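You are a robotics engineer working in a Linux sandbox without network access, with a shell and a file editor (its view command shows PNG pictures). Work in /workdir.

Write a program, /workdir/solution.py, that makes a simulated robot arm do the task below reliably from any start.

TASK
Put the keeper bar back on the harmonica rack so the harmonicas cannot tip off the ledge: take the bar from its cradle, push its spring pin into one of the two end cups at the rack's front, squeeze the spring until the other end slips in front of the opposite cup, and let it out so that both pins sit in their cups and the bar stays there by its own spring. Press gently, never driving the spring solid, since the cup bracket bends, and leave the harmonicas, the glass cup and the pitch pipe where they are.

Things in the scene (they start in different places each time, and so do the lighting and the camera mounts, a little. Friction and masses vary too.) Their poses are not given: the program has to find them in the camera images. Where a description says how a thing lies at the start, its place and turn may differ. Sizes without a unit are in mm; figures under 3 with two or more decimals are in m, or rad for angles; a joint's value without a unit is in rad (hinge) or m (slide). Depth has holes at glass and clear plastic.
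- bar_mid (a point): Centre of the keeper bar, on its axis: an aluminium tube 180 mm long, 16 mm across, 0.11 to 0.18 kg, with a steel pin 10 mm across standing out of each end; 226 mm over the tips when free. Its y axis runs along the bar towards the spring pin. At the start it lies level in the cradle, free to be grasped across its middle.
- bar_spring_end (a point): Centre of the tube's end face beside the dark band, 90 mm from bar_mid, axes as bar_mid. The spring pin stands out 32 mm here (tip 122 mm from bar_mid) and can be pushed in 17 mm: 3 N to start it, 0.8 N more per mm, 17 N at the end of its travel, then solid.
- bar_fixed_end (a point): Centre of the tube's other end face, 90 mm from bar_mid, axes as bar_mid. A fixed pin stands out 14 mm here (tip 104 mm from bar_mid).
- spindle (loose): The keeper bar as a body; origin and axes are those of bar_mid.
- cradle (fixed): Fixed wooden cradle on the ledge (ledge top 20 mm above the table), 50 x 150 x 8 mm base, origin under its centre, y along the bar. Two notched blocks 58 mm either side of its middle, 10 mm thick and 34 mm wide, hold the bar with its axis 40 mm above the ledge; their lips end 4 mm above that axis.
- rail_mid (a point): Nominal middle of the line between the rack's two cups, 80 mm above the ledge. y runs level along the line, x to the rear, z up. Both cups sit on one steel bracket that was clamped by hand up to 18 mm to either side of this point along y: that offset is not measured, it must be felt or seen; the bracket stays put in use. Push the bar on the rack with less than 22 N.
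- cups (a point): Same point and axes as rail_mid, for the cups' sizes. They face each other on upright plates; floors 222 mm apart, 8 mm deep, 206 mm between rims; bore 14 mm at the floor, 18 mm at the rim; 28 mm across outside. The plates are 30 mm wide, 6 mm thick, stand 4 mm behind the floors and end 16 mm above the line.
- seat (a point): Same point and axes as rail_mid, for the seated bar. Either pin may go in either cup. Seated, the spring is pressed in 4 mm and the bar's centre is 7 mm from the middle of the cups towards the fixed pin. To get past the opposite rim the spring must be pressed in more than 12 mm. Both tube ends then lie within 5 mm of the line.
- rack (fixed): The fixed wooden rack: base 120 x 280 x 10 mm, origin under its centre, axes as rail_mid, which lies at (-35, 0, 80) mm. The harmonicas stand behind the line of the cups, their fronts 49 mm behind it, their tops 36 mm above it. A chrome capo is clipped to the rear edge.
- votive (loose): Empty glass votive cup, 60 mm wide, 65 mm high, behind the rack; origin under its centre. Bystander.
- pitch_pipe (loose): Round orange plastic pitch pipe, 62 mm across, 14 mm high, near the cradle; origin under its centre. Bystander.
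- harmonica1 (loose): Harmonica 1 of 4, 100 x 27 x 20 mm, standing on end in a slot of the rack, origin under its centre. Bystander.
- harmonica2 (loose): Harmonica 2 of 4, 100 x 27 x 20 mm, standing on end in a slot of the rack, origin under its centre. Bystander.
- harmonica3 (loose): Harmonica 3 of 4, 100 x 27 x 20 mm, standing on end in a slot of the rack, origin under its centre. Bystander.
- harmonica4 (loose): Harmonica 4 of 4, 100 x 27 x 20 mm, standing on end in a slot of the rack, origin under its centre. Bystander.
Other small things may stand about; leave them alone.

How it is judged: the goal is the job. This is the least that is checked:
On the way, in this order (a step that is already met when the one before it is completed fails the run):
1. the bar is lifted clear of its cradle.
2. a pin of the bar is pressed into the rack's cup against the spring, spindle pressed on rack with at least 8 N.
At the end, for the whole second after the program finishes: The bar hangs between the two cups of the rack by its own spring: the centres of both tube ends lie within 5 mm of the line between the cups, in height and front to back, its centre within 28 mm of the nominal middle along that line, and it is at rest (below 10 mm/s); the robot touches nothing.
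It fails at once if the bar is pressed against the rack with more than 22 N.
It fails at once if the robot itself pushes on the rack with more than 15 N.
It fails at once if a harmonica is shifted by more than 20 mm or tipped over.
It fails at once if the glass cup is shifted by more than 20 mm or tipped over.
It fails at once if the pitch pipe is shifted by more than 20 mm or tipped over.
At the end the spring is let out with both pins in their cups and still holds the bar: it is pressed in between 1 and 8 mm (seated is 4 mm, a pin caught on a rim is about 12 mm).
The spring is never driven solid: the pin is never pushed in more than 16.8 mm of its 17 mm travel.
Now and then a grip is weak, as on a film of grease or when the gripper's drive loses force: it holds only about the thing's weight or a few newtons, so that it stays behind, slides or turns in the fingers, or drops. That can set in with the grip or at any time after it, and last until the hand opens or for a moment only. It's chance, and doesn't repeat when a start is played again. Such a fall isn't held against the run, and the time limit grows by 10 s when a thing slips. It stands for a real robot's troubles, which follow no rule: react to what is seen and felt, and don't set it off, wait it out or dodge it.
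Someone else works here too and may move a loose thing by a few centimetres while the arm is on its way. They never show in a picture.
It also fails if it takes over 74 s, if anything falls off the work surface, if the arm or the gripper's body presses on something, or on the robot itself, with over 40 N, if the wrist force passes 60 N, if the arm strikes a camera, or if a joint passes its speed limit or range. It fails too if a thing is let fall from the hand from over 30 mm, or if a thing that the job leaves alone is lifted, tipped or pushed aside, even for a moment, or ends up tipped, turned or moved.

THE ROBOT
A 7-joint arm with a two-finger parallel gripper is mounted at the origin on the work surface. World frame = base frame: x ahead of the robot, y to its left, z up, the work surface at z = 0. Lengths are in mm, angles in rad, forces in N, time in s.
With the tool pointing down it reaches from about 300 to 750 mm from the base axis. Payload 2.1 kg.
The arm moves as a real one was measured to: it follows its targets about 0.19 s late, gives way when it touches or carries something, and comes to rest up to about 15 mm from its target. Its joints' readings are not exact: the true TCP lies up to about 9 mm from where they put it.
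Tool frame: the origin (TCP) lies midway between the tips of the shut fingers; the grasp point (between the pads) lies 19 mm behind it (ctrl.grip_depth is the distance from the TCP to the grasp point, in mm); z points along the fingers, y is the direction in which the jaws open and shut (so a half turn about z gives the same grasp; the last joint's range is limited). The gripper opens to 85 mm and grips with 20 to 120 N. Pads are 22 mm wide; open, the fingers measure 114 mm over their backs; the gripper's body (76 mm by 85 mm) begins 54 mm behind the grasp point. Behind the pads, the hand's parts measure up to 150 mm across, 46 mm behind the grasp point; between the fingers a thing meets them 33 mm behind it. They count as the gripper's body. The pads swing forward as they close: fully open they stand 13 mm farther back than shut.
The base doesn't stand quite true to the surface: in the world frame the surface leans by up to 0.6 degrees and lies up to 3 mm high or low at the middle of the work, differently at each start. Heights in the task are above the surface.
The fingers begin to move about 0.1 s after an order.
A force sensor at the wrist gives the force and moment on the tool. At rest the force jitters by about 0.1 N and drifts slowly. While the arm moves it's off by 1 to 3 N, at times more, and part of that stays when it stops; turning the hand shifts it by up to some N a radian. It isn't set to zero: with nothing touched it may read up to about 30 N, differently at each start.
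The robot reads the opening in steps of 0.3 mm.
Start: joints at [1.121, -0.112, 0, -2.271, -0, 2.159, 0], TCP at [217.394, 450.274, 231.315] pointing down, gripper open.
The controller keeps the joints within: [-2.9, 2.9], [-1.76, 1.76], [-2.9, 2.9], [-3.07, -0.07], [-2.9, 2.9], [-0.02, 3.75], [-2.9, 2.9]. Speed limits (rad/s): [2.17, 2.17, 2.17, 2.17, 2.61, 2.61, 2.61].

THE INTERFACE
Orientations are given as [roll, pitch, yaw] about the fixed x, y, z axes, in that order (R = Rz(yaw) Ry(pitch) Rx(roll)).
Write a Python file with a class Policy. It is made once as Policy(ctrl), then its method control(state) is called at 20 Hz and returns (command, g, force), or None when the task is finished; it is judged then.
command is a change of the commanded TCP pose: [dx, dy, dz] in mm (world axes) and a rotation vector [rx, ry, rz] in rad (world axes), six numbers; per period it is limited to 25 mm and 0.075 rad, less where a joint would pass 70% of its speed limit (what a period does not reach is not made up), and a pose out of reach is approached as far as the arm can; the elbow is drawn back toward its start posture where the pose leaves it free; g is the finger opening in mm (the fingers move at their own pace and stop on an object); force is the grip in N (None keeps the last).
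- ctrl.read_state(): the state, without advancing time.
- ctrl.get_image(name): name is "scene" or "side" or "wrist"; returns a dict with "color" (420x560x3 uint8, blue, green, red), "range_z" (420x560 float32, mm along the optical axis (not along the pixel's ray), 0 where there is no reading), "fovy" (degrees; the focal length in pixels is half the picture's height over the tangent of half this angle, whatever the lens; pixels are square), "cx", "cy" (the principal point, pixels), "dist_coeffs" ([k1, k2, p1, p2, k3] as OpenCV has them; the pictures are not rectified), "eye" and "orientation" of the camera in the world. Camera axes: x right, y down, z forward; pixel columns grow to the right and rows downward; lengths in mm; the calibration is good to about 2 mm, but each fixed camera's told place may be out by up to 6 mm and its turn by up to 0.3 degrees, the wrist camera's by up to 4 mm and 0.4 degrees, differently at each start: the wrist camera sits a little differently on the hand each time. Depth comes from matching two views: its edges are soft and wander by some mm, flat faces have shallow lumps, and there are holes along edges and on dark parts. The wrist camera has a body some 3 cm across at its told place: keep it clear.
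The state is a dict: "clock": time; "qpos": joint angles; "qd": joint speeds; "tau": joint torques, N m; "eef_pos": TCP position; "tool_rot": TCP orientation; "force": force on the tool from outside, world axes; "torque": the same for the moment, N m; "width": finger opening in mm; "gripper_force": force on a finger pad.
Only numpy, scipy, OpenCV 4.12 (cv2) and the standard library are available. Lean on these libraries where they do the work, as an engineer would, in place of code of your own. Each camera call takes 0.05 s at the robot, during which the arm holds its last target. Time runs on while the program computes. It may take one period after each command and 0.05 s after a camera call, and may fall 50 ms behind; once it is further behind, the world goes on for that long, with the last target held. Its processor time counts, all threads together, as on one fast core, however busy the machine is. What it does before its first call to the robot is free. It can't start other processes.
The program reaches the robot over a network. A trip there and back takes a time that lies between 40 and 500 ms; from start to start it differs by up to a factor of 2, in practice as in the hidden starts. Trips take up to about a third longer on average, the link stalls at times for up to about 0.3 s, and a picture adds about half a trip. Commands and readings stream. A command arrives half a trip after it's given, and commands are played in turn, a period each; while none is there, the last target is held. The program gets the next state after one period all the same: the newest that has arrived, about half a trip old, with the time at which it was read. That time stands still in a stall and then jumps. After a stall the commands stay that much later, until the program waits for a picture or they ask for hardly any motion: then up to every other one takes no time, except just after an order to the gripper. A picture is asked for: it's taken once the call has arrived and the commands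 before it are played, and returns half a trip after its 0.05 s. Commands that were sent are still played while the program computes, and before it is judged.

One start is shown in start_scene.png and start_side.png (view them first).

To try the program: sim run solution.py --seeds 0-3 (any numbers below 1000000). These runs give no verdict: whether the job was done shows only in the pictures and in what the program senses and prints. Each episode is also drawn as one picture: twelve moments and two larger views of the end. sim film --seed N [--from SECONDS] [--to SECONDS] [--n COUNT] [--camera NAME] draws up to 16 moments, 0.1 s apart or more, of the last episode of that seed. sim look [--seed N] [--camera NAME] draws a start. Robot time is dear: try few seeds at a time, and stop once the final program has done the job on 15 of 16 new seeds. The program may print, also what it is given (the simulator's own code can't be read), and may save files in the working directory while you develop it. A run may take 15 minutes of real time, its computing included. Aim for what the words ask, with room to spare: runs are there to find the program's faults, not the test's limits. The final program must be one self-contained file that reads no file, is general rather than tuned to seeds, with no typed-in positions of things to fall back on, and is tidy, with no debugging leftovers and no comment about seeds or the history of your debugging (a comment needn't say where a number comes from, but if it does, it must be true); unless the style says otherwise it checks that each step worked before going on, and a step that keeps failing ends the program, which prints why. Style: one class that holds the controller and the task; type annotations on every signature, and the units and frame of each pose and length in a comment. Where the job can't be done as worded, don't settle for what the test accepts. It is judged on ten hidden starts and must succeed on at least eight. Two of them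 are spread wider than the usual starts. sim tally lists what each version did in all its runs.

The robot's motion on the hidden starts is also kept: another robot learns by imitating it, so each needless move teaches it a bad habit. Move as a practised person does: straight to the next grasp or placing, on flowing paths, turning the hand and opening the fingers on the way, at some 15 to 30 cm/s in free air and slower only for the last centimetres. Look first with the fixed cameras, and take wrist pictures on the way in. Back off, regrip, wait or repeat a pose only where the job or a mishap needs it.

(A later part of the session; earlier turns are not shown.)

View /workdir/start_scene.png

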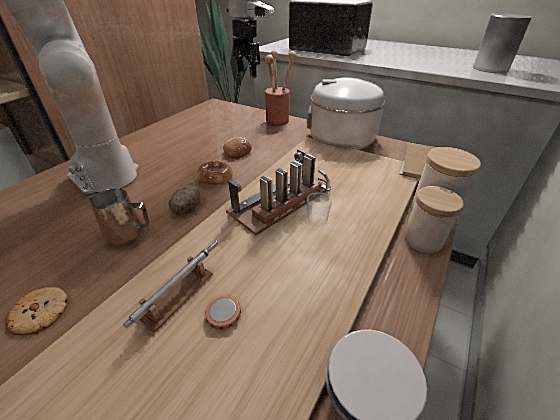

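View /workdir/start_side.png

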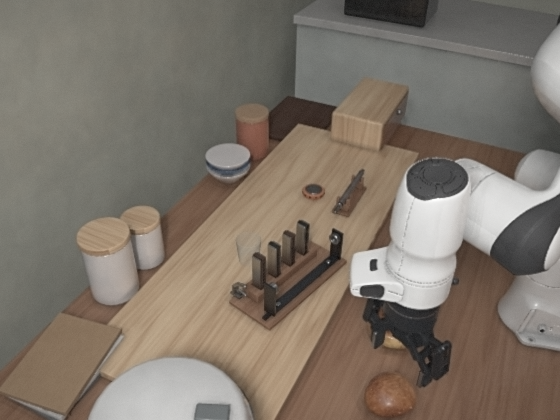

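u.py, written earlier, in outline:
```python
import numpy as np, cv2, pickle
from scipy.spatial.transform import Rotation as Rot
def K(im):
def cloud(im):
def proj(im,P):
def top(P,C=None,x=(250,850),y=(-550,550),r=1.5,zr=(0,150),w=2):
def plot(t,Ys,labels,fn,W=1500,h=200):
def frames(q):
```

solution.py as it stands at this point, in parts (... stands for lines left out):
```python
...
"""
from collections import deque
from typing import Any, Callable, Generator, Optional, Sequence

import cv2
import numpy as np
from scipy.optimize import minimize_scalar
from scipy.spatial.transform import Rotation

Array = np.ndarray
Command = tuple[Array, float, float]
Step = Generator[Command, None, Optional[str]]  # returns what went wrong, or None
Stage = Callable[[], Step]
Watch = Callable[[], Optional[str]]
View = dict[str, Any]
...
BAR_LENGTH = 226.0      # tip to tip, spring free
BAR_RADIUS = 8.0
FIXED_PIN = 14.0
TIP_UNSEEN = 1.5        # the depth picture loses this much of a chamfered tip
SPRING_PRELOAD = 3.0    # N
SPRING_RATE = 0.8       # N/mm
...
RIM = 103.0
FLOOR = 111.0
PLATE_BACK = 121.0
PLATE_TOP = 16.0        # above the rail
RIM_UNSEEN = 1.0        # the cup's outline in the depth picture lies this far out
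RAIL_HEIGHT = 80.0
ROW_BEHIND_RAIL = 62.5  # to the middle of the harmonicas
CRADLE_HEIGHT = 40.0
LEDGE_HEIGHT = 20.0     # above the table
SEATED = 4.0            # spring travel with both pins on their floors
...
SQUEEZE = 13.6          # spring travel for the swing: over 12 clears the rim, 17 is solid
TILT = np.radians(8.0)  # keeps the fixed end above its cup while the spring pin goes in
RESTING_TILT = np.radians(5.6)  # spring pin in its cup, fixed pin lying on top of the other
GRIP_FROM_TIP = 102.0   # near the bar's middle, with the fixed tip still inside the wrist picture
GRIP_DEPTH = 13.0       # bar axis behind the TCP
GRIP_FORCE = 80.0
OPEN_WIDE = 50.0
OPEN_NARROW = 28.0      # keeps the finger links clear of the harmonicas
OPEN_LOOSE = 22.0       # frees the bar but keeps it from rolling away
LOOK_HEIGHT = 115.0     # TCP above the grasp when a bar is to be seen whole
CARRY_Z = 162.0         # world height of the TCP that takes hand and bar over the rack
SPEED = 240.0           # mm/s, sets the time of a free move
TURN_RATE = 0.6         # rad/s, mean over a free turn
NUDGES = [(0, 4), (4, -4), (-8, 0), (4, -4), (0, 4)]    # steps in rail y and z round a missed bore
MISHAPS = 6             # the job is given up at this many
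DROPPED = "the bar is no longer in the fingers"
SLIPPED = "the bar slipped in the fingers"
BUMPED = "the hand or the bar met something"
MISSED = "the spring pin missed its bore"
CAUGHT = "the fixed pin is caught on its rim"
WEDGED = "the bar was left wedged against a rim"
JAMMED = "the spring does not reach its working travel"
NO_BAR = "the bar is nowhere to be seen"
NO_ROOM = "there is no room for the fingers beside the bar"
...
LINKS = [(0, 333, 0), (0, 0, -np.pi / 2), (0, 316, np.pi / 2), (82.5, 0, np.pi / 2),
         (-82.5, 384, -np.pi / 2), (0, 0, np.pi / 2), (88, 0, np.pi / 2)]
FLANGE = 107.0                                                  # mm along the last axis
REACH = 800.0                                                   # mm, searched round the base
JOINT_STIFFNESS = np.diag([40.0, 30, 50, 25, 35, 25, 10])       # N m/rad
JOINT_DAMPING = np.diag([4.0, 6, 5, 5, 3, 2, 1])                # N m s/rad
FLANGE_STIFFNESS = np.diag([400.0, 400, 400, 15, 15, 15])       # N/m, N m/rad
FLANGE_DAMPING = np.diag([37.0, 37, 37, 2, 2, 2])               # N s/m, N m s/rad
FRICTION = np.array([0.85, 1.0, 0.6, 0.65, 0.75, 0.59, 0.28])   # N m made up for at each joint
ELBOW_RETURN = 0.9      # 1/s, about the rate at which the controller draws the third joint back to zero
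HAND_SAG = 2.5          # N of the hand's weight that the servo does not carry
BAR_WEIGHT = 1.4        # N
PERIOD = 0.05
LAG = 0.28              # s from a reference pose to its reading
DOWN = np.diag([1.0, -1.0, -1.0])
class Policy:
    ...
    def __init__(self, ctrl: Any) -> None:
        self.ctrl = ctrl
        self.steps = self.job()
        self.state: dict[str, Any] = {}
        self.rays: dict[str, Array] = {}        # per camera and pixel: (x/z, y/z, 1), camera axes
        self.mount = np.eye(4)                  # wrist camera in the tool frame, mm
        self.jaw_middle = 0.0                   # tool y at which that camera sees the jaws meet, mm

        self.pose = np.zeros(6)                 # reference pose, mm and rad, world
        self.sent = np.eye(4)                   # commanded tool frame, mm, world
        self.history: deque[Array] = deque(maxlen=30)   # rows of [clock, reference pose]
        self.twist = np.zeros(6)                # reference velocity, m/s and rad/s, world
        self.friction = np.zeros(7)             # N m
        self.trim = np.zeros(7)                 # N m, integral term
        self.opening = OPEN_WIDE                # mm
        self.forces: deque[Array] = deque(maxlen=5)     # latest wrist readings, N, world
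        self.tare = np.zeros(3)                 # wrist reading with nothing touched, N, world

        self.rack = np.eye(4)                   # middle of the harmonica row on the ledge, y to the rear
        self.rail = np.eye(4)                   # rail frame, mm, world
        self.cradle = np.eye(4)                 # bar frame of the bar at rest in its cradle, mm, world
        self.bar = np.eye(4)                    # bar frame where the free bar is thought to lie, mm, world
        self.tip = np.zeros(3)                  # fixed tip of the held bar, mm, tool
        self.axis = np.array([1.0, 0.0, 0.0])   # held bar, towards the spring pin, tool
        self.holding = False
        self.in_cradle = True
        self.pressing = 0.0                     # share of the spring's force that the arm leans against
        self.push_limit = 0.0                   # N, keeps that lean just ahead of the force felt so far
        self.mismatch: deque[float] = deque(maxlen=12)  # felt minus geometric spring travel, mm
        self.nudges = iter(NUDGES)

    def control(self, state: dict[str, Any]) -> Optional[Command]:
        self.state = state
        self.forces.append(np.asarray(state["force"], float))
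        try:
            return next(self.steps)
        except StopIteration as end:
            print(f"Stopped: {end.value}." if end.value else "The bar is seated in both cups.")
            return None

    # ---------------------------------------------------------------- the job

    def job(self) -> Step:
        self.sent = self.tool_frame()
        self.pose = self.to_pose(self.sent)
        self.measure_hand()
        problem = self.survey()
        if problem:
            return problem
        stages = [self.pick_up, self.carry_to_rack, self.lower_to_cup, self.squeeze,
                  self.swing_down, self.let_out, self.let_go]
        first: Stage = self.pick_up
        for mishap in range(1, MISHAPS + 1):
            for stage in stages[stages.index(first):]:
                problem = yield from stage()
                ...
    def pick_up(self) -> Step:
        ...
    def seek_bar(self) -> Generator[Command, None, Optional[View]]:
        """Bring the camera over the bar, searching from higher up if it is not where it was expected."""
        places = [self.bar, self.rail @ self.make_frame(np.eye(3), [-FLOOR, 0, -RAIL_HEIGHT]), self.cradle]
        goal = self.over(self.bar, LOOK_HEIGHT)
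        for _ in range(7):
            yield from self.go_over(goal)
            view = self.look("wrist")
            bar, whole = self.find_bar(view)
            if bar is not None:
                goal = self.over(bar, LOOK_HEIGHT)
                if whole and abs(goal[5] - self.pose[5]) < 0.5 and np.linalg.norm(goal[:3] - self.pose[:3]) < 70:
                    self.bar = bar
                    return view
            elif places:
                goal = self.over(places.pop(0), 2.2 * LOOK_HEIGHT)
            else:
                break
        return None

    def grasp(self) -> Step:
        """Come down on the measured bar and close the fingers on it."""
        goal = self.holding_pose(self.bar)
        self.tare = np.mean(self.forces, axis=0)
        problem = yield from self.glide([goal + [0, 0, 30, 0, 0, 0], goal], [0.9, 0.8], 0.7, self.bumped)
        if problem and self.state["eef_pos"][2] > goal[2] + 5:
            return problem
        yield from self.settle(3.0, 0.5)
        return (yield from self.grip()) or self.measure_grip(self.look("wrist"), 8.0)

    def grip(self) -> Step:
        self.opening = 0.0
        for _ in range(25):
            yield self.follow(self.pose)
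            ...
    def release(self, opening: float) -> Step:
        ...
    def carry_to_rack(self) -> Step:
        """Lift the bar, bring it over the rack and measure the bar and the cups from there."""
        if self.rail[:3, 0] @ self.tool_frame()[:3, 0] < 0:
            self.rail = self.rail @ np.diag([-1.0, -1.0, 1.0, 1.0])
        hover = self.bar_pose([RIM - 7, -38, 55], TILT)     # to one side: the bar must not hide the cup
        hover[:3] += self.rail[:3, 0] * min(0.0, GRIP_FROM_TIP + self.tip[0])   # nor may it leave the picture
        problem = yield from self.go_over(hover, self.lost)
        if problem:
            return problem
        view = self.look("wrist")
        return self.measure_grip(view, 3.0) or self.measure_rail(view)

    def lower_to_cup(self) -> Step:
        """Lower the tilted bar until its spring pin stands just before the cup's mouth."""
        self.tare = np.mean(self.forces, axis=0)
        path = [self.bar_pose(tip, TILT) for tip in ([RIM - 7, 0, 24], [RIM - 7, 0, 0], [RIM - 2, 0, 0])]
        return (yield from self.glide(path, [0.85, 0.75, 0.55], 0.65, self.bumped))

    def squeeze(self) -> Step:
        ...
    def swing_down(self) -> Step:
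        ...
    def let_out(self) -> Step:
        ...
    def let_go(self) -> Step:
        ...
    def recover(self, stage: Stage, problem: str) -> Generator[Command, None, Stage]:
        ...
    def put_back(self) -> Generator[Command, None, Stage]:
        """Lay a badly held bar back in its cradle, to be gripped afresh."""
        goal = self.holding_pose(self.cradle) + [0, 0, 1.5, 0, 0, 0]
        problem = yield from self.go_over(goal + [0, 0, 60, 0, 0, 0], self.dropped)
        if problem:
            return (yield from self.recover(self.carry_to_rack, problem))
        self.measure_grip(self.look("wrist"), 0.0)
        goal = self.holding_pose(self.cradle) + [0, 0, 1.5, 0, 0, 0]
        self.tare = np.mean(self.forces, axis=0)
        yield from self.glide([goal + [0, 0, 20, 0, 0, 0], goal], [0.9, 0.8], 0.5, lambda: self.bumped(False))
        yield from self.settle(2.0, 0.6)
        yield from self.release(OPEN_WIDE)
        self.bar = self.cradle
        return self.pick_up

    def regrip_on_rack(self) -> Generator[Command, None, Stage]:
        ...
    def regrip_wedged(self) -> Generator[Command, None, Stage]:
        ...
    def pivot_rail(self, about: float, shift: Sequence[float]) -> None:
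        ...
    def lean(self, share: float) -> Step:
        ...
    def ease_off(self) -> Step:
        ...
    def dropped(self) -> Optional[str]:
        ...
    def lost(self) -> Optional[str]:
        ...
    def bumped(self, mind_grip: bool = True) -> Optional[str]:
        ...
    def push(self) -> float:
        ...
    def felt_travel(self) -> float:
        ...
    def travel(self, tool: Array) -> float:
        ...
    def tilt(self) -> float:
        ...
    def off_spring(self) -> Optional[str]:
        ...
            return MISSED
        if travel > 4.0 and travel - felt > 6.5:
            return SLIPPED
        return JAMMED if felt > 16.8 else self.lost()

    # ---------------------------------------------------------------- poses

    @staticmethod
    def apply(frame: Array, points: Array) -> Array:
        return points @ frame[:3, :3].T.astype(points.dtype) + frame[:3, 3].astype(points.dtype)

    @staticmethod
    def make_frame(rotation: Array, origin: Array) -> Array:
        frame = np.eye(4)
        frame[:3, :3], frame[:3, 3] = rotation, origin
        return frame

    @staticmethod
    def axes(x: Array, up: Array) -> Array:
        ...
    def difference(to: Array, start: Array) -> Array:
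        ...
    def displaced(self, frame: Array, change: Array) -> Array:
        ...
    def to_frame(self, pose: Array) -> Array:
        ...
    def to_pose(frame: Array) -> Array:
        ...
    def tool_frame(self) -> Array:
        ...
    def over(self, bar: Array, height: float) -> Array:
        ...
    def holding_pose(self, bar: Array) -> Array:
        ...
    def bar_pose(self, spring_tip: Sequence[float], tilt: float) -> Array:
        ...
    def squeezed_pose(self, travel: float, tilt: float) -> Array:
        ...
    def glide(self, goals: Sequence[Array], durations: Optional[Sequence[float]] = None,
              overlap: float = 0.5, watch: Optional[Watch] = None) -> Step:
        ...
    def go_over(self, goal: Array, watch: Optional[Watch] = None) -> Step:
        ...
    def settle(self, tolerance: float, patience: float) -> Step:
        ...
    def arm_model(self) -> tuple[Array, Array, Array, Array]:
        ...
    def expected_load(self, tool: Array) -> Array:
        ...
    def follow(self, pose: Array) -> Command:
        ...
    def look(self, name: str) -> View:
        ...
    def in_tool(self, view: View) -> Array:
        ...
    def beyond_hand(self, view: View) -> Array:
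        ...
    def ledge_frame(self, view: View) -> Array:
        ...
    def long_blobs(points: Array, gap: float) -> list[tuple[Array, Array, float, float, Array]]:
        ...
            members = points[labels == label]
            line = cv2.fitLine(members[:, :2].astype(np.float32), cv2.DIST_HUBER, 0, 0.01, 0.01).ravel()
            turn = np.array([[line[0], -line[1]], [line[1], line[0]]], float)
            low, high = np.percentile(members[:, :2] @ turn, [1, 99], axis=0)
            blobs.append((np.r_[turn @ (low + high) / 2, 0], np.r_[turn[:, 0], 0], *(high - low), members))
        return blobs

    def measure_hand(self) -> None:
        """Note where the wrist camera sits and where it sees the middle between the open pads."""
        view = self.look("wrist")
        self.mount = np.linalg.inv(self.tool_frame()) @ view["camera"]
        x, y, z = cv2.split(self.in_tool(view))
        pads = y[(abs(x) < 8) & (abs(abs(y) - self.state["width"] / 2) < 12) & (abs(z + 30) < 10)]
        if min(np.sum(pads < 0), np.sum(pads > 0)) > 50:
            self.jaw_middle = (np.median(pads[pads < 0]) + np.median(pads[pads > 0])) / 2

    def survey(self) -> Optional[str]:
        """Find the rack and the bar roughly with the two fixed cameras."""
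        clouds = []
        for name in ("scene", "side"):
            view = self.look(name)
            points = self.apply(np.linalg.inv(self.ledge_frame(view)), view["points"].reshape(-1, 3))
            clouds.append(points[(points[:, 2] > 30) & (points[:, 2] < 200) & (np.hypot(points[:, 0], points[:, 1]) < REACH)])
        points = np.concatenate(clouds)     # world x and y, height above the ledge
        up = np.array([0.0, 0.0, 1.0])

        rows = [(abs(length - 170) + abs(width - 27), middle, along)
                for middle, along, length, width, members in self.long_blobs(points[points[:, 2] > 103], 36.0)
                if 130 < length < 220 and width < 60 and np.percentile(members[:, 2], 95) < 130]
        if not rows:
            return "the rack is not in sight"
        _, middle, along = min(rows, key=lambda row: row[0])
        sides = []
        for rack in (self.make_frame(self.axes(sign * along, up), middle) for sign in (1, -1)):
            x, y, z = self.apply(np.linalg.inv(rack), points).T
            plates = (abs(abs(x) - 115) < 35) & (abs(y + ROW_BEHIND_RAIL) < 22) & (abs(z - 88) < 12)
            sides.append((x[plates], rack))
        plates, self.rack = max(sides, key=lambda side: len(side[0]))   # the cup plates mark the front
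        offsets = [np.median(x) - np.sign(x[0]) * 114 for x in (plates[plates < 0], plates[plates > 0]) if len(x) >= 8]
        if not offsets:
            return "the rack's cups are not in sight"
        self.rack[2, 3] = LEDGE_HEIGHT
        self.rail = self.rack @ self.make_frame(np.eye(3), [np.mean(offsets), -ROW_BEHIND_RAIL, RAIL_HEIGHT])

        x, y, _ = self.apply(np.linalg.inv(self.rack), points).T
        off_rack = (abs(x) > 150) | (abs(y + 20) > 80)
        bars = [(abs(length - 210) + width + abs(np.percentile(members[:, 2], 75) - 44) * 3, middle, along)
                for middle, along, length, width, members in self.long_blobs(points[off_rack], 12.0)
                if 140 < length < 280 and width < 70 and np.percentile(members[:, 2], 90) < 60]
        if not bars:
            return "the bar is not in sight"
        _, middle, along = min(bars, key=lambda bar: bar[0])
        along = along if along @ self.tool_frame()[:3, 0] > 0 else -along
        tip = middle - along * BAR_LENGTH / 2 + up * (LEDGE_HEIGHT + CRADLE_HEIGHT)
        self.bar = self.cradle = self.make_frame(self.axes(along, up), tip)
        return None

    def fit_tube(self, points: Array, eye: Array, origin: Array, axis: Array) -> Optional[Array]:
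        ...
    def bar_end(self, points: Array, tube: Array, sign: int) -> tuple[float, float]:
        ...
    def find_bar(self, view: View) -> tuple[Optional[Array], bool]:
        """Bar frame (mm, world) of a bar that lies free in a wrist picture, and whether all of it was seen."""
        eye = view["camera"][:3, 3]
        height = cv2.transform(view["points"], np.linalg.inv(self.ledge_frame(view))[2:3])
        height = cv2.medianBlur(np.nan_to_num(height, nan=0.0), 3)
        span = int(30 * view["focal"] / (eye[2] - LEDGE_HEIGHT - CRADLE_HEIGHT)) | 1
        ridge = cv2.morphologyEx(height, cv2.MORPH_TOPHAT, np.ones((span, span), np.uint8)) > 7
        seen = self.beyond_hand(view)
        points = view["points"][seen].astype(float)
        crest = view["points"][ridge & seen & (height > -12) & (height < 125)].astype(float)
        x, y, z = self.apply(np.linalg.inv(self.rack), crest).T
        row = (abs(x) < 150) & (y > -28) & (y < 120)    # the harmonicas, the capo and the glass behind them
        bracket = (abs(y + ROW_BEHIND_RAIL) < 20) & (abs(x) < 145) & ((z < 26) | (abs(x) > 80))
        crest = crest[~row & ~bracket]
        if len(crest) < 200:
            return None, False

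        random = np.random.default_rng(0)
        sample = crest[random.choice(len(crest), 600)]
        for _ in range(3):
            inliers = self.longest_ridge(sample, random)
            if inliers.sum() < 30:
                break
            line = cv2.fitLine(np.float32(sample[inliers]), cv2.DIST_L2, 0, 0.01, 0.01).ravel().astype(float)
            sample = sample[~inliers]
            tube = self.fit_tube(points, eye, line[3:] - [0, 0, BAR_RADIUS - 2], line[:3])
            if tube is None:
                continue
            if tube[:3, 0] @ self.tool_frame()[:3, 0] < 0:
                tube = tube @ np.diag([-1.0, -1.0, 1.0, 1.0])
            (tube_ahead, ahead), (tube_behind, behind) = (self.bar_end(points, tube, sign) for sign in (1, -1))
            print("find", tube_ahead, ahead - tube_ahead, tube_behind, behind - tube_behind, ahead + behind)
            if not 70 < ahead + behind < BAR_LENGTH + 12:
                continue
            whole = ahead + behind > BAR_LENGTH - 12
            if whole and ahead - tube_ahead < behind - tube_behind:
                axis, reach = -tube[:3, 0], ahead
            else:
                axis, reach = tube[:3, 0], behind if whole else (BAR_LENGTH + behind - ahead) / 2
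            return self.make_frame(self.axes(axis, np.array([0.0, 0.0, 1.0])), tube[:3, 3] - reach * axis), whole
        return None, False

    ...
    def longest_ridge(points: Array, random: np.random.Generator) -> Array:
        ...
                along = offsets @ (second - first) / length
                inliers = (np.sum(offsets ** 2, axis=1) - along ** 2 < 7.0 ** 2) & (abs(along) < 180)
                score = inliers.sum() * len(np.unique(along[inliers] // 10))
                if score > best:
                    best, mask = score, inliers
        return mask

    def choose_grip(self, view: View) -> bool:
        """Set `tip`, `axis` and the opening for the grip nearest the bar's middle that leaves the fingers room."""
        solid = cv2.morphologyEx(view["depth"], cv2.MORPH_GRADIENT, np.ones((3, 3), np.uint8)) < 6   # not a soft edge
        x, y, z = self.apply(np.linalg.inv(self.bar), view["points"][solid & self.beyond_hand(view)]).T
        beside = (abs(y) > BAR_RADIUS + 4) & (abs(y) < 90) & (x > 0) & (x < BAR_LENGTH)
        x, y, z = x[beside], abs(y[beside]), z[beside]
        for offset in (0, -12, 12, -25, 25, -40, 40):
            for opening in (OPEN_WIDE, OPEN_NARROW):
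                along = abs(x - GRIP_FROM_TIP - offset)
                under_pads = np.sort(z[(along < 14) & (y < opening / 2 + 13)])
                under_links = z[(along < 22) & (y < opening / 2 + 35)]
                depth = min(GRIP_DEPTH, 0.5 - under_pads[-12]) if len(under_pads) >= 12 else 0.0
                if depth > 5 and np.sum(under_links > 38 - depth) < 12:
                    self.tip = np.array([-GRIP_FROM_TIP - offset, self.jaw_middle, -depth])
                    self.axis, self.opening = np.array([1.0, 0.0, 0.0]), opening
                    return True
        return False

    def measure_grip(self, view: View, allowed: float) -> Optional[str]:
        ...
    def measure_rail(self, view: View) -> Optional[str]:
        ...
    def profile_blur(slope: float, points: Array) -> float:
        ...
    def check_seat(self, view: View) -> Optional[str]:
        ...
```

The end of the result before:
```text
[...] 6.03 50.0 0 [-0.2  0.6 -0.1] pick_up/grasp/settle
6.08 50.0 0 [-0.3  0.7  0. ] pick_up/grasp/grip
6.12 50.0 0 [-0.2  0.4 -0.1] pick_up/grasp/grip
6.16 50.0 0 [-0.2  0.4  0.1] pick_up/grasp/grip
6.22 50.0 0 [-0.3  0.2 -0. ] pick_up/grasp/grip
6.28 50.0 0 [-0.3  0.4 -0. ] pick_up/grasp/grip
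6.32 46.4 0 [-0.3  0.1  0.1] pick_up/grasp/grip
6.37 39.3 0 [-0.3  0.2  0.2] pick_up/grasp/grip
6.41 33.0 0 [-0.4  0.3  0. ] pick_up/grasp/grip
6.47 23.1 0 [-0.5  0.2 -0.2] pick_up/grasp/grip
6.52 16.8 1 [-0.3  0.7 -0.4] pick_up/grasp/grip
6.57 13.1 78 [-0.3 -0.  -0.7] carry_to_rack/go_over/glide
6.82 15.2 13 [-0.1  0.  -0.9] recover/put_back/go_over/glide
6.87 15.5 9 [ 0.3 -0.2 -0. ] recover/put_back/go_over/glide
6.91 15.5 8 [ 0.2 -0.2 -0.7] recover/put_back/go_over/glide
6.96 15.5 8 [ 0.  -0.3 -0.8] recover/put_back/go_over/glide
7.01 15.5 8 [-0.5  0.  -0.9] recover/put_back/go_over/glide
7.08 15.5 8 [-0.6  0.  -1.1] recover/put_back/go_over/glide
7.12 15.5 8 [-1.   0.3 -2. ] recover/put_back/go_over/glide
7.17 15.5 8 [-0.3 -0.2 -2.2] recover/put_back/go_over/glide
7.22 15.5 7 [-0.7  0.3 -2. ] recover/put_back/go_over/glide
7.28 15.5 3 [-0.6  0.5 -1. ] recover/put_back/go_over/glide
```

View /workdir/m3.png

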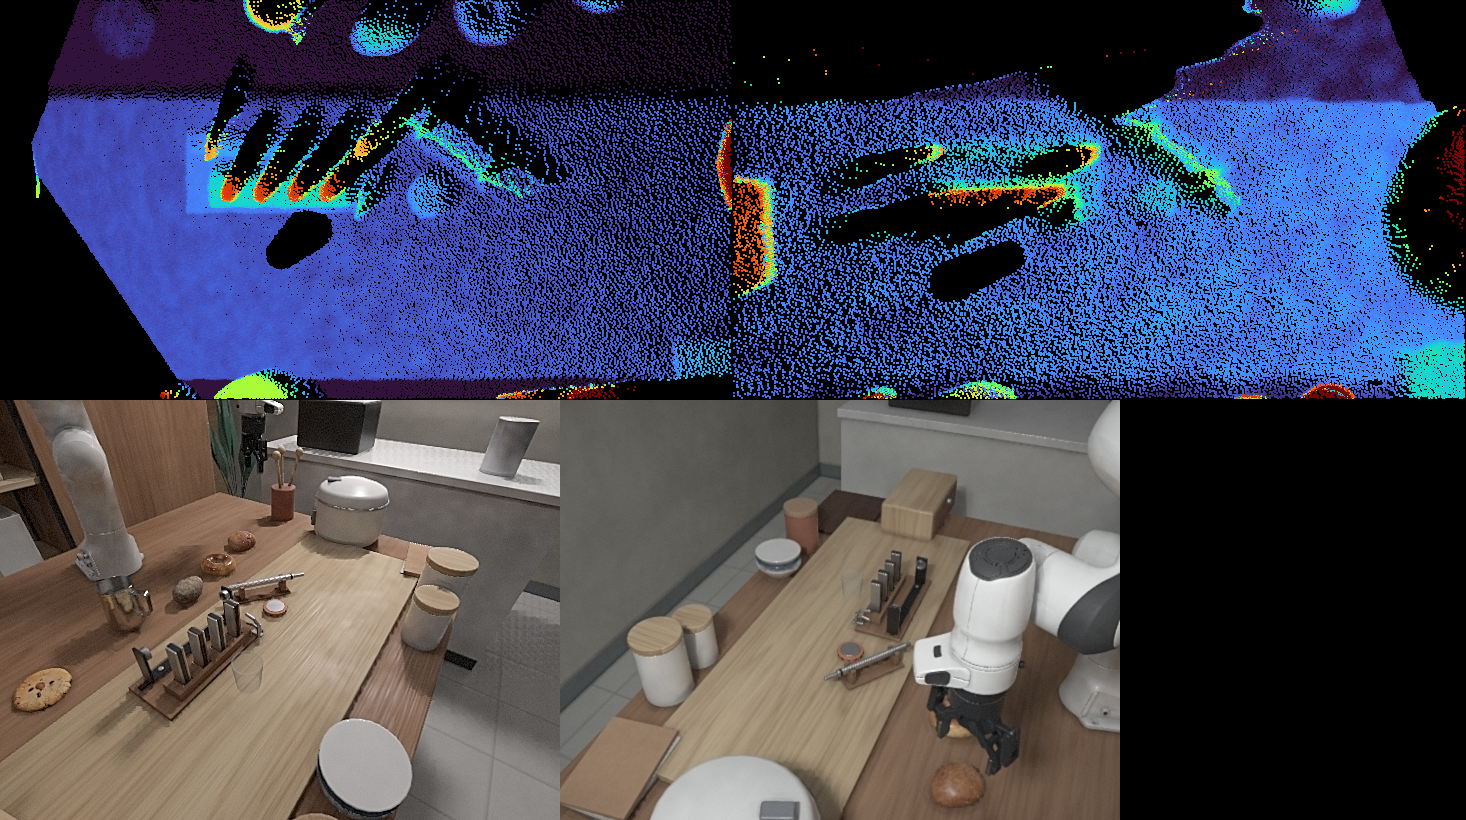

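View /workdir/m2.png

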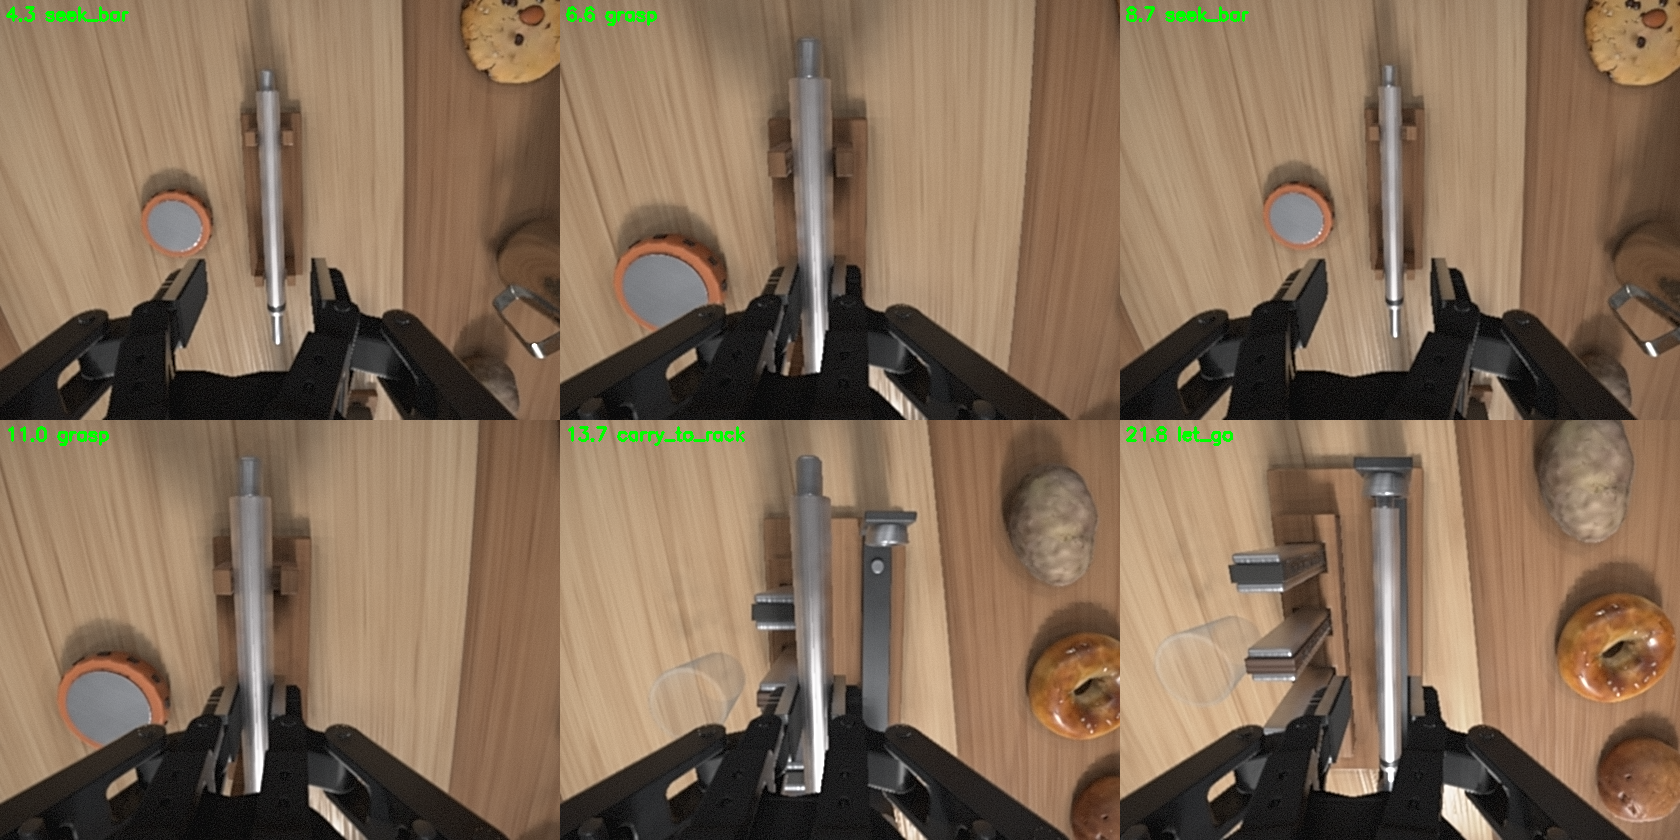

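```bash
cd /workdir; python3 - <<'E'
s=open('solution.py').read()
def R(a,b):
    global s
    assert a in s,a
    s=s.replace(a,b)
def B(a,b,new):
    global s
    i=s.index(a);j=s.index(b,i);s=s[:i]+new+s[j:]
B("    @staticmethod\n    def long_blobs","    def measure_hand",'''    @staticmethod
    def groups(points: Array, gap: float) -> list[Array]:
        """Split `points` (mm) into the sizeable groups that lie over `gap` (mm) apart, seen from above."""
        cell = 4.0
        index = ((points[:, :2] + REACH) / cell).astype(int)
        grid = np.zeros((int(2 * REACH / cell) + 1,) * 2, np.uint8)
        grid[index[:, 0], index[:, 1]] = 1
        brush = cv2.getStructuringElement(cv2.MORPH_ELLIPSE, (int(gap / cell) | 1,) * 2)
        labels = cv2.connectedComponents(cv2.dilate(grid, brush))[1][index[:, 0], index[:, 1]]
        return [points[labels == label] for label in np.flatnonzero(np.bincount(labels, minlength=1) >= 40)]

    @staticmethod
    def outline(points: Array) -> tuple[Array, Array, float, float]:
        """Middle, direction, length and width (mm) of a long group of `points` (mm), seen from above."""
        line = cv2.fitLine(np.float32(points[:, :2]), cv2.DIST_L2, 0, 0.01, 0.01).ravel().astype(float)
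        turn = np.array([[line[0], -line[1]], [line[1], line[0]]])
        low, high = np.percentile(points[:, :2] @ turn, [1, 99], axis=0)
        return np.r_[turn @ (low + high) / 2, 0], np.r_[turn[:, 0], 0], *(high - low)

    def longest_rod(self, points: Array, radius: float) -> Array:
        """Mask of the `points` (mm) that make the longest and fullest straight rod of this `radius` (mm)."""
        best, mask = 0, np.zeros(len(points), bool)
        for first, second in points[self.random.integers(len(points), size=(150, 2))]:
            length = np.linalg.norm(second - first)
            if 50 < length < BAR_LENGTH and abs(second[2] - first[2]) < 0.6 * length:
                offsets = points - (first + second) / 2
                along = offsets @ (second - first) / length
                inliers = (np.sum(offsets ** 2, axis=1) - along ** 2 < radius ** 2) & (abs(along) < 180)
                score = inliers.sum() * len(np.unique(along[inliers] // 10))
                if score > best:
                    best, mask = score, inliers
        return mask

''')
B("    @staticmethod\n    def longest_ridge","    def choose_grip","")
R("        self.nudges = iter(NUDGES)\n","        self.nudges = iter(NUDGES)\n        self.random = np.random.default_rng(0)\n")
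R("        random = np.random.default_rng(0)\n        sample = crest[random.choice","        sample = crest[self.random.choice")
R("self.longest_ridge(sample, random)\n            if inliers.sum() < 30:","self.longest_rod(sample, 7.0) if len(sample) else np.zeros(0, bool)\n            if inliers.sum() < 30:")
B("        points = np.concatenate(clouds)","        sides = []",'''        points = np.concatenate(clouds)
        return self.survey_rack(points) or self.survey_bar(points)

    def survey_rack(self, points: Array) -> Optional[str]:
        """Place the rack by its row of harmonica tops; `points` in mm: world x, y and height above the ledge."""
        up = np.array([0.0, 0.0, 1.0])
        rows = [self.outline(group) for group in self.groups(points[points[:, 2] > 103], 40.0)
                if np.percentile(group[:, 2], 95) < 130]
        rows = [(abs(length - 172) + abs(width - 30), middle, along)
                for middle, along, length, width in rows if 100 < length < 230 and width < 70]
        if not rows:
            return "the rack is not in sight"
        _, middle, along = min(rows, key=lambda row: row[0])
''')
B("\n        x, y, _ = self.apply(np.linalg.inv(self.rack), points).T\n        off_rack","        if not bars:",'''        return None

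    def survey_bar(self, points: Array) -> Optional[str]:
        """Place the bar, a lone rod at the cradle's height; `points` as for the rack."""
        up = np.array([0.0, 0.0, 1.0])
        x, y, _ = self.apply(np.linalg.inv(self.rack), points).T
        bars = []
        for group in self.groups(points[((abs(x) > 145) | (abs(y + 20) > 75)) & (points[:, 2] > 33)], 20.0):
            if not 36 < np.median(group[:, 2]) < 52:
                continue
            group = group[::len(group) // 500 + 1]
            rod = self.longest_rod(group * [1, 1, 0], 11.0) & (group[:, 2] < 58)
            if rod.sum() >= 30:
                middle, along, length, _ = self.outline(group[rod])
                if 120 < length < 320:
                    bars.append((abs(length - 215) + 150 * (1 - rod.mean()), middle, along))
''')
R('''        hover = self.bar_pose([RIM - 7, -38, 55], TILT)     # to one side: the bar must not hide the cup
''','''        front = -np.sign(self.rail[:3, 1] @ self.rack[:3, 1])
        hover = self.bar_pose([RIM - 7, 52 * front, 55], TILT)  # before the rack: the bar must not hide the cup
''')
R("[0.85, 0.75, 0.55], 0.65","[0.95, 0.75, 0.55], 0.65")
R('''        return (yield from self.grip()) or self.measure_grip(self.look("wrist"), 8.0)
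''','''        problem = (yield from self.grip()) or self.measure_grip(self.look("wrist"), 8.0)
        yield self.follow(self.pose)
        return problem or self.lost()
''')
B("        problem = yield from self.go_over(goal + [0, 0, 60","        yield from self.settle(2.0, 0.6)",'''        if np.linalg.norm(goal[:2] - self.pose[:2]) > 15 or self.pose[2] > goal[2] + 60:
            if (yield from self.go_over(goal + [0, 0, 50, 0, 0, 0], self.dropped)):
                return (yield from self.recover(self.carry_to_rack, DROPPED))
            self.measure_grip(self.look("wrist"), 0.0)
            goal = self.holding_pose(self.cradle) + [0, 0, 1.5, 0, 0, 0]
        self.tare = np.mean(self.forces, axis=0)
        yield from self.glide([np.r_[goal[:2], (goal[2] + self.pose[2]) / 2, goal[3:]], goal], [0.7, 0.8], 0.6,
                              lambda: self.bumped(False))
''')
open('solution.py','w').write(s)
E
cat > t7.py <<'E'
from u import *
import solution as S,sys,glob,time
np.set_printoptions(precision=0,suppress=True,linewidth=170)
class C:
    def __init__(s,d):s.d=d
    def get_image(s,n):return s.d[n]
seen=set()
for f in sorted(glob.glob('data/*.pkl')):
    if 'ex1' in f: continue
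    d=pickle.load(open(f,'rb'));truth=None
    if isinstance(d,tuple):
        log,ims=d;d={n:im for n,t,im,x in ims[:3]};d['st']=log[0]['st']
    k=round(d['scene']['eye'][0],3)
    if k in seen: continue
    seen.add(k);o=[]
    for a,b in(('scene','side'),('scene','scene'),('side','side')):
        p=S.Policy(None);p.state=d['st'];look=p.look;p.ctrl=C(d);p.look=lambda n:look(a if n=='scene' else b)
        t=time.process_time();r=p.survey();t=time.process_time()-t
        v=np.r_[p.rail[:2,3],np.degrees(np.arctan2(p.rail[1,0],p.rail[0,0])),p.bar[:2,3],np.degrees(np.arctan2(p.bar[1,0],p.bar[0,0]))]
        if not o: v0=v;o.append((r or v,round(t,2)))
        else:o.append(r or v-v0)
    print(f[5:-4],*o)
E
OMP_NUM_THREADS=1 OPENBLAS_NUM_THREADS=1 python3 t7.py
```

```text
a_69577 (array([ 528., -154.,  -73.,  612.,  186.,   95.]), 0.08) [-0. -1. -1.  4.  6.  1.] [-4.  8.  1. -2.  1. -1.]
b_54498 (array([ 498., -204.,  -99.,  565.,  205.,  115.]), 0.08) [-1. -2. -0. -4.  0. -0.] [ 6.  4.  0. -1. -2.  0.]
b_68103 (array([ 475.,  242.,  -93.,  519., -170.,   71.]), 0.08) [ -2. -10.  -0.   6.  -2.  -1.] [-2.  5. -2. -5.  2. -1.]
b_69044 (array([458., -96., -97., 526., 185.,  63.]), 0.07) [-1. -2. -0.  2.  1.  1.] [ 4.  3. -1. -2. -1.  0.]
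b_73622 (array([ 501., -230.,  -80.,  629.,   97.,  125.]), 0.09) [ 0. -1.  0. -3.  2.  2.] [7. 2. 1. 3. 9. 1.]
b_75893 (array([ 579., -219.,  -86.,  607.,   88.,   85.]), 0.08) [-0. -1. -0.  5.  2.  1.] [-1.  4.  1. -1. -2. -1.]
b_80994 (array([ 509.,  178., -104.,  533., -209.,   67.]), 0.07) [-8. -6.  1. -2.  1.  1.] [ 8.  3. -0. 10.  6. -0.]
b_81845 (array([ 595.,  207., -104.,  579., -218.,   67.]), 0.08) [-4. -2.  1. -0.  1.  1.] [ 2.  2. -1. -3. -5. -2.]
b_97669 (array([ 484.,  215.,  -79.,  544., -257.,   90.]), 0.08) [ 5. -1. -1.  2.  0. -0.] [ -5.   1.  -2.  -3. -15.   2.]
c11 (array([ 639.,  173., -100.,  680., -242.,  107.]), 0.07) [-1. -5. -2. -3. -0. -1.] [ 0.  9. -1.  2.  9.  2.]
c12 (array([ 532.,  289., -106.,  541., -168.,   91.]), 0.07) [-10.  -8.   2.   0.   2.   1.] [ 8.  2. -0.  8. -6.  1.]
c13 (array([ 501., -116., -101.,  467.,  101.,   54.]), 0.08) [-3. -2. -0. -1. -2.  0.] [ 7.  4. -0. -4.  4. -1.]
c14 (array([ 491., -212.,  -98.,  603.,   98.,   76.]), 0.08) [-1.  1.  0.  1.  4.  0.] [ 6. -2. -1. -3. -6. -1.]
c15 (array([ 495., -182.,  -78.,  497.,    9.,   80.]), 0.08) [-0. -1.  0.  3.  2.  1.] [ 3.  4. -1.  0. -4. -0.]
c16 (array([ 565.,  194., -103.,  583., -347.,  100.]), 0.09) [-2. -9. -2.  0.  0. -1.] [-3.  6. -2. -2. -3. -0.]
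c3 (array([ 506.,  159., -106.,  621., -292.,  102.]), 0.07) [-2. -4. -1.  3. -3. -0.] [ -0.   4.  -1.  -2. -14.  -3.]
d_56854 (array([ 604.,  345., -104.,  605., -357.,  123.]), 0.08) [-0.  0. -1. -2.  1. -0.] [  0.   0.  -0.   9. -10.   1.]
d_57844 (array([ 589.,  270.,  -87.,  665., -165.,   87.]), 0.07) [-3. -1.  0. -1.  1.  0.] [  1.  -0.   0.   5. -19.  -0.]
d_63707 (array([ 507., -287.,  -90.,  492.,   22.,   71.]), 0.08) [-0. -0. -0.  9.  1.  1.] [-0. -2.  1. -2. -2.  0.]
d_67198 (array([ 539.,  273., -102.,  625., -357.,   92.]), 0.07) [-1. -2. -0. -0.  1. -1.] [  1.   2.  -1.   4. -18.   0.]
d_68589 (array([ 512.,  245., -102.,  510., -181.,   81.]), 0.07) [-2. -6. -0. -0. -0. -0.] [-1.  2. -2. -1. -4. -0.]
d_71527 (array([ 475., -235.,  -89.,  620.,    8.,  120.]), 0.07) [-0. -1.  0. -9.  1. -1.] [ 6.  2. -1.  3. -1.  0.]
d_73261 (array([ 472., -124.,  -89.,  419.,   38.,   54.]), 0.07) [-0.  0.  0.  6. 10.  3.] [ 8. -1. -0. -2.  1. -2.]
d_74003 (array([ 473.,  149.,  -81.,  465., -321.,   47.]), 0.07) [-3. -1. -1.  2.  1. -0.] [  2.   1.   1. -11.  -9.  -1.]
d_74058 (array([ 457.,   57.,  -94.,  603., -337.,  118.]), 0.07) [-1. -7. -0. -2. -2. -0.] [-2.  6. -2. -3. -6. -2.]
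d_77105 (array([ 475., -226.,  -84.,  638.,  -56.,  115.]), 0.07) [-1. -2. -0. -1.  0.  0.] [ 1.  6. -0.  2. -6.  0.]
d_77926 (array([ 464., -126.,  -95.,  456.,  173.,   88.]), 0.07) [ 1. -0. -1.  3.  7. -2.] [ -3.   2.  -3. -10.  -2.  -2.]
d_91345 (array([ 475.,  124.,  -97.,  515., -347.,   85.]), 0.07) [ 0. -8. -1.  4. -1.  1.] [ -7.   6.  -3. -16.  -2.  -2.]
```

```bash
cd /workdir; python3 - <<'E'
s=open('solution.py').read()
def R(a,b):
    global s
    assert a in s,a
    s=s.replace(a,b)
R('''        bars = []
        for group in self.groups(points[((abs(x) > 145) | (abs(y + 20) > 75)) & (points[:, 2] > 33)], 20.0):
            if not 36 < np.median(group[:, 2]) < 52:
                continue
''','''        low = points[((abs(x) > 145) | (abs(y + 20) > 75)) & (abs(points[:, 2] - 45) < 12)]
        low = low[KDTree(points[points[:, 2] > 68][::2, :2]).query(low[:, :2])[0] > 14]     # not a taller thing's flank
        bars = []
        for group in self.groups(low, 20.0):
''')
R(" & (group[:, 2] < 58)","");R("if rod.sum() >= 30:","if rod.sum() >= 30 and np.percentile(group[rod, 2], 75) > 38:")
R("from scipy.spatial.transform","from scipy.spatial import KDTree\nfrom scipy.spatial.transform")
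open('solution.py','w').write(s)
E
OMP_NUM_THREADS=1 OPENBLAS_NUM_THREADS=1 python3 t7.py | cut -c1-150
cat > mkf.py <<'E'
import sys
kind,stage,delay=sys.argv[1],sys.argv[2],float(sys.argv[3])
print(f"_KIND,_STAGE,_DELAY={kind!r},{stage!r},{delay}")
print('''
_P=Policy
class Policy(_P):
    _t0=None;_on=False;_done=False;_n=0
    def control(s,st):
        if s._on and _KIND=='grease': st=dict(st,gripper_force=80.)
        return super().control(st)
    def measure_rail(s,v):
        r=super().measure_rail(v)
        if _KIND in('miss','caught') and not s._done:
            s._done=True;a=_DELAY;s.pivot_rail(-FLOOR if _KIND=='miss' else FLOOR,(7*np.cos(a),7*np.sin(a)))
        return r
    def carry_to_rack(s):
        if _KIND=='flip' and not s._done:
            s._done=True;s.cradle=s.cradle@s.make_frame(np.diag([-1.,-1,1]),[208,0,0])
            return SLIPPED
        return (yield from super().carry_to_rack())
def _fault(s,st,r,ch):
    if _KIND not in('drop','grease','weak') or s._done: return r
    if s._t0 is None and ch.startswith(_STAGE): s._t0=st['clock']
    if s._t0 is not None and st['clock']>=s._t0+_DELAY:
        if not s._on: print('FAULT at',round(st['clock'],2))
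        s._on=True;s._n+=1
        if r[1]>18 or (_KIND=='drop' and s._n>6): s._on=False;s._done=True;return r
        return r[0],(30. if _KIND=='drop' else 15.75),20.
    return r
''')
E
f(){ python3 mkf.py $2 $3 $4 > fl_$1.py; (cat solution.py wrap.py fl_$1.py; echo "_TAG='$1'") > dev_$1.py; sim run dev_$1.py --seeds $5 | grep -vE 'printed|^1 run' > out_$1.txt; }
declare -f f > fn.sh
f e1 drop carry 1.2 24; f e2 grease squeeze 0 32; f e3 miss x 0.5 33; f e4 flip x 0 34;  cat out_e?.txt
```

```text
a_69577 (array([ 528., -154.,  -73.,  612.,  186.,   95.]), 0.09) [-0. -1. -1.  3.  6.  1.] [-4.  8.  1. -2.  1. -1.]
b_54498 (array([ 498., -204.,  -99.,  565.,  205.,  115.]), 0.09) [-1. -2. -0. -4.  0. -1.] [ 6.  4.  0. -1. -2.  0.]
b_68103 (array([ 475.,  242.,  -93.,  519., -169.,   71.]), 0.08) [ -2. -10.  -0.   1.   2.  -1.] [-2.  5. -2. -4.  2. -1.]
b_69044 (array([458., -96., -97., 526., 185.,  63.]), 0.08) [-1. -2. -0.  3.  1. -0.] [ 4.  3. -1. -2. -1.  0.]
b_73622 (array([ 501., -230.,  -80.,  630.,   97.,  125.]), 0.08) [ 0. -1.  0. -3.  2.  1.] [7. 2. 1. 2. 9. 1.]
b_75893 (array([ 579., -219.,  -86.,  607.,   88.,   85.]), 0.09) [-0. -1. -0.  5.  2.  1.] [-1.  4.  1. -1. -2. -1.]
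b_80994 (array([ 509.,  178., -104.,  533., -209.,   67.]), 0.08) [-8. -6.  1. -3.  2.  0.] [ 8.  3. -0.  7.  8. -2.]
b_81845 (array([ 595.,  207., -104.,  579., -218.,   67.]), 0.08) [-4. -2.  1. -0.  1.  1.] [ 2.  2. -1. -4. -5. -2.]
b_97669 (array([ 484.,  215.,  -79.,  545., -257.,   90.]), 0.08) [ 5. -1. -1. -0.  1. -1.] [ -5.   1.  -2.  -2. -15.   2.]
c11 (array([ 639.,  173., -100.,  680., -242.,  107.]), 0.08) [-1. -5. -2. -3. -0. -2.] [ 0.  9. -1.  2.  9.  2.]
c12 (array([ 532.,  289., -106.,  543., -168.,   92.]), 0.08) [-10.  -8.   2.  -1.   2.   1.] [ 8.  2. -0.  8. -6.  1.]
c13 (array([ 501., -116., -101.,  467.,  101.,   54.]), 0.09) [-3. -2. -0. -1. -5. -0.] [ 7.  4. -0. -3.  4. -1.]
c14 (array([ 491., -212.,  -98.,  603.,   98.,   76.]), 0.08) [-1.  1.  0.  2.  4.  1.] [ 6. -2. -1. -3. -6. -1.]
c15 (array([ 495., -182.,  -78.,  497.,    9.,   80.]), 0.08) [-0. -1.  0.  3.  1.  0.] [ 3.  4. -1. -1. -2. -1.]
c16 (array([ 565.,  194., -103.,  583., -347.,  100.]), 0.08) [-2. -9. -2.  1.  0. -0.] [-3.  6. -2. -2. -3. -0.]
c3 (array([ 506.,  159., -106.,  622., -292.,  102.]), 0.09) [-2. -4. -1. -0. -4. -1.] [ -0.   4.  -1.  -4. -14.  -3.]
d_56854 (array([ 604.,  345., -104.,  605., -357.,  123.]), 0.07) [-0.  0. -1. -3.  0. -1.] [  0.   0.  -0.   9. -10.   1.]
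d_57844 (array([ 589.,  270.,  -87.,  667., -165.,   87.]), 0.07) [-3. -1.  0. -3.  1.  0.] [  1.  -0.   0.   3. -19.  -0.]
d_63707 (array([ 507., -287.,  -90.,  491.,   23.,   72.]), 0.07) [-0. -0. -0. 10.  1.  1.] [-0. -2.  1. -2. -2.  0.]
d_67198 (array([ 539.,  273., -102.,  625., -357.,   92.]), 0.09) [-1. -2. -0. -2.  3.  0.] [  1.   2.  -1.   4. -18.   0.]
d_68589 (array([ 512.,  245., -102.,  510., -182.,   81.]), 0.07) [-2. -6. -0. -0.  1. -0.] [-1.  2. -2. -2. -2. -0.]
d_71527 (array([ 475., -235.,  -89.,  620.,    8.,  120.]), 0.07) [-0. -1.  0. -9.  1. -1.] [ 6.  2. -1.  3. -1.  0.]
d_73261 (array([ 472., -124.,  -89.,  417.,   42.,   54.]), 0.08) [-0.  0.  0.  9.  7.  3.] [ 8. -1. -0. -1. -3. -2.]
d_74003 (array([ 473.,  149.,  -81.,  465., -321.,   47.]), 0.08) [-3. -1. -1.  1.  2. -0.] [  2.   1.   1. -13.  -6.  -1.]
d_74058 (array([ 457.,   57.,  -94.,  603., -337.,  118.]), 0.07) [-1. -7. -0. -2. -2. -0.] [-2.  6. -2. -3. -6. -2.]
d_77105 (array([ 475., -226.,  -84.,  638.,  -56.,  115.]), 0.08) [-1. -2. -0. -1.  1.  0.] [ 1.  6. -0.  2. -6.  0.]
d_77926 (array([ 464., -126.,  -95.,  456.,  173.,   88.]), 0.08) [ 1. -0. -1.  2.  7. -2.] [ -3.   2.  -3. -10.  -2.  -2.]
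d_91345 (array([ 475.,  124.,  -97.,  515., -347.,   85.]), 0.06) [ 0. -8. -1.  4. -1.  0.] [ -7.   6.  -3. -16.  -2.  -2.]
seed 24: ran (12.68 s)
  peaks (forces smoothed over 0.04 s; joint_speed as a share of its limit): {'wrist_N': 4.93, 'joint_speed': 0.37}
    find 90.0 32.95165482825092 90.0 12.477186056727817 225.42884088497874
    grip [-102.44    4.29  -10.86] [-0.65 -0.02] 14.91 2.4
    FAULT at 6.08
    6.5 s: the bar slipped in the fingers; recovering.
    find 0.0 0.0 0.0 0.0 0.0
    find 78.0 0.28879847278265913 74.0 -0.5258420991791439 151.76295637360352
    find 100.0 5.683040498462844 84.0 13.99988774960967 203.68292824807253
    find 92.0 29.10346221218488 88.0 13.938002185939013 223.04146439812388
    Stopped: there is no room for the fingers beside the bar.
    log e1_73261
seed 24 drawn, picture: /workdir/pics/film_47_24.png
seed 32: ran (25.82 s)
  peaks (forces smoothed over 0.04 s; joint_speed as a share of its limit): {'wrist_N': 13.82, 'joint_speed': 0.53}
    find 90.0 31.29558254746766 90.0 14.229532232573405 225.52511478004106
    grip [-100.62    0.8   -10.99] [ 0.02 -0.06] 15.53 2.4
    grip [-100.31    0.73  -11.17] [-0.01 -0.03] 14.48 0.4
    rail [-4.05 -4.54 -0.51] 17.23 28.45 0.28688858140108214
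    FAULT at 9.59
    12.5 s: the bar slipped in the fingers; recovering.
    grip [-1.1506e+02  5.0000e-02 -3.4900e+00] [ 0.33 -1.74] -0.19 16.6
    grip [-128.42    0.18   -2.91] [ 0.22 -1.49] 13.44 0.3
    seat [-111.9    1.     1. ] [-0.24 -0.61]
    The bar is seated in both cups.
    log e2_88864
seed 32 drawn, picture: /workdir/pics/film_48_32.png
seed 33: ran (26.32 s)
  peaks (forces smoothed over 0.04 s; joint_speed as a share of its limit): {'wrist_N': 14.27, 'joint_speed': 0.35}
    find 90.0 31.358371446675108 90.0 14.092246228058002 225.4506176747331
    grip [-101.24    0.68  -11.01] [-0.42  0.04] 15.27 2.2
    grip [-100.85    0.41  -11.25] [-0.19  0.09] 14.54 0.5
    rail [-6.88 -7.39 -0.55] 17.17 28.62 -0.8202270325184887
    11.1 s: the spring pin missed its bore; recovering.
    13.5 s: the spring pin missed its bore; recovering.
    16.4 s: the spring pin missed its bore; recovering.
    seat [-112.3    1.2    0.8] [-0.57 -0.79]
    The bar is seated in both cups.
    log e3_82848
seed 33 drawn, picture: /workdir/pics/film_49_33.png
seed 34: ran (27.96 s)
  peaks (forces smoothed over 0.04 s; joint_speed as a share of its limit): {'wrist_N': 31.89, 'joint_speed': 0.86}
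    find 96.0 30.70256131648921 84.0 14.414990985988481 225.1175523024777
    grip [-102.43    1.89  -12.  ] [ 0.11 -0.04] 15.22 1.1
    6.8 s: the bar slipped in the fingers; recovering.
    find 90.0 29.475157933308083 90.0 14.094967087177906 223.570125020486
    find 96.0 30.18629301708063 84.0 14.93924364530858 225.1255366623892
    grip [-103.04    2.7    -4.27] [-0.41  0.16] 14.46 2.4
    grip [-103.11    2.47   -4.37] [-0.21  0.23] 14.27 0.3
    rail [ 5.59  6.98 -1.26] 17.03 26.3 1.5193000502301077
    seat [-109.8    1.2    1.4] [-0.06 -0.54]
    The bar is seated in both cups.
    log e4_60468
seed 34 drawn, picture: /workdir/pics/film_50_34.png
```

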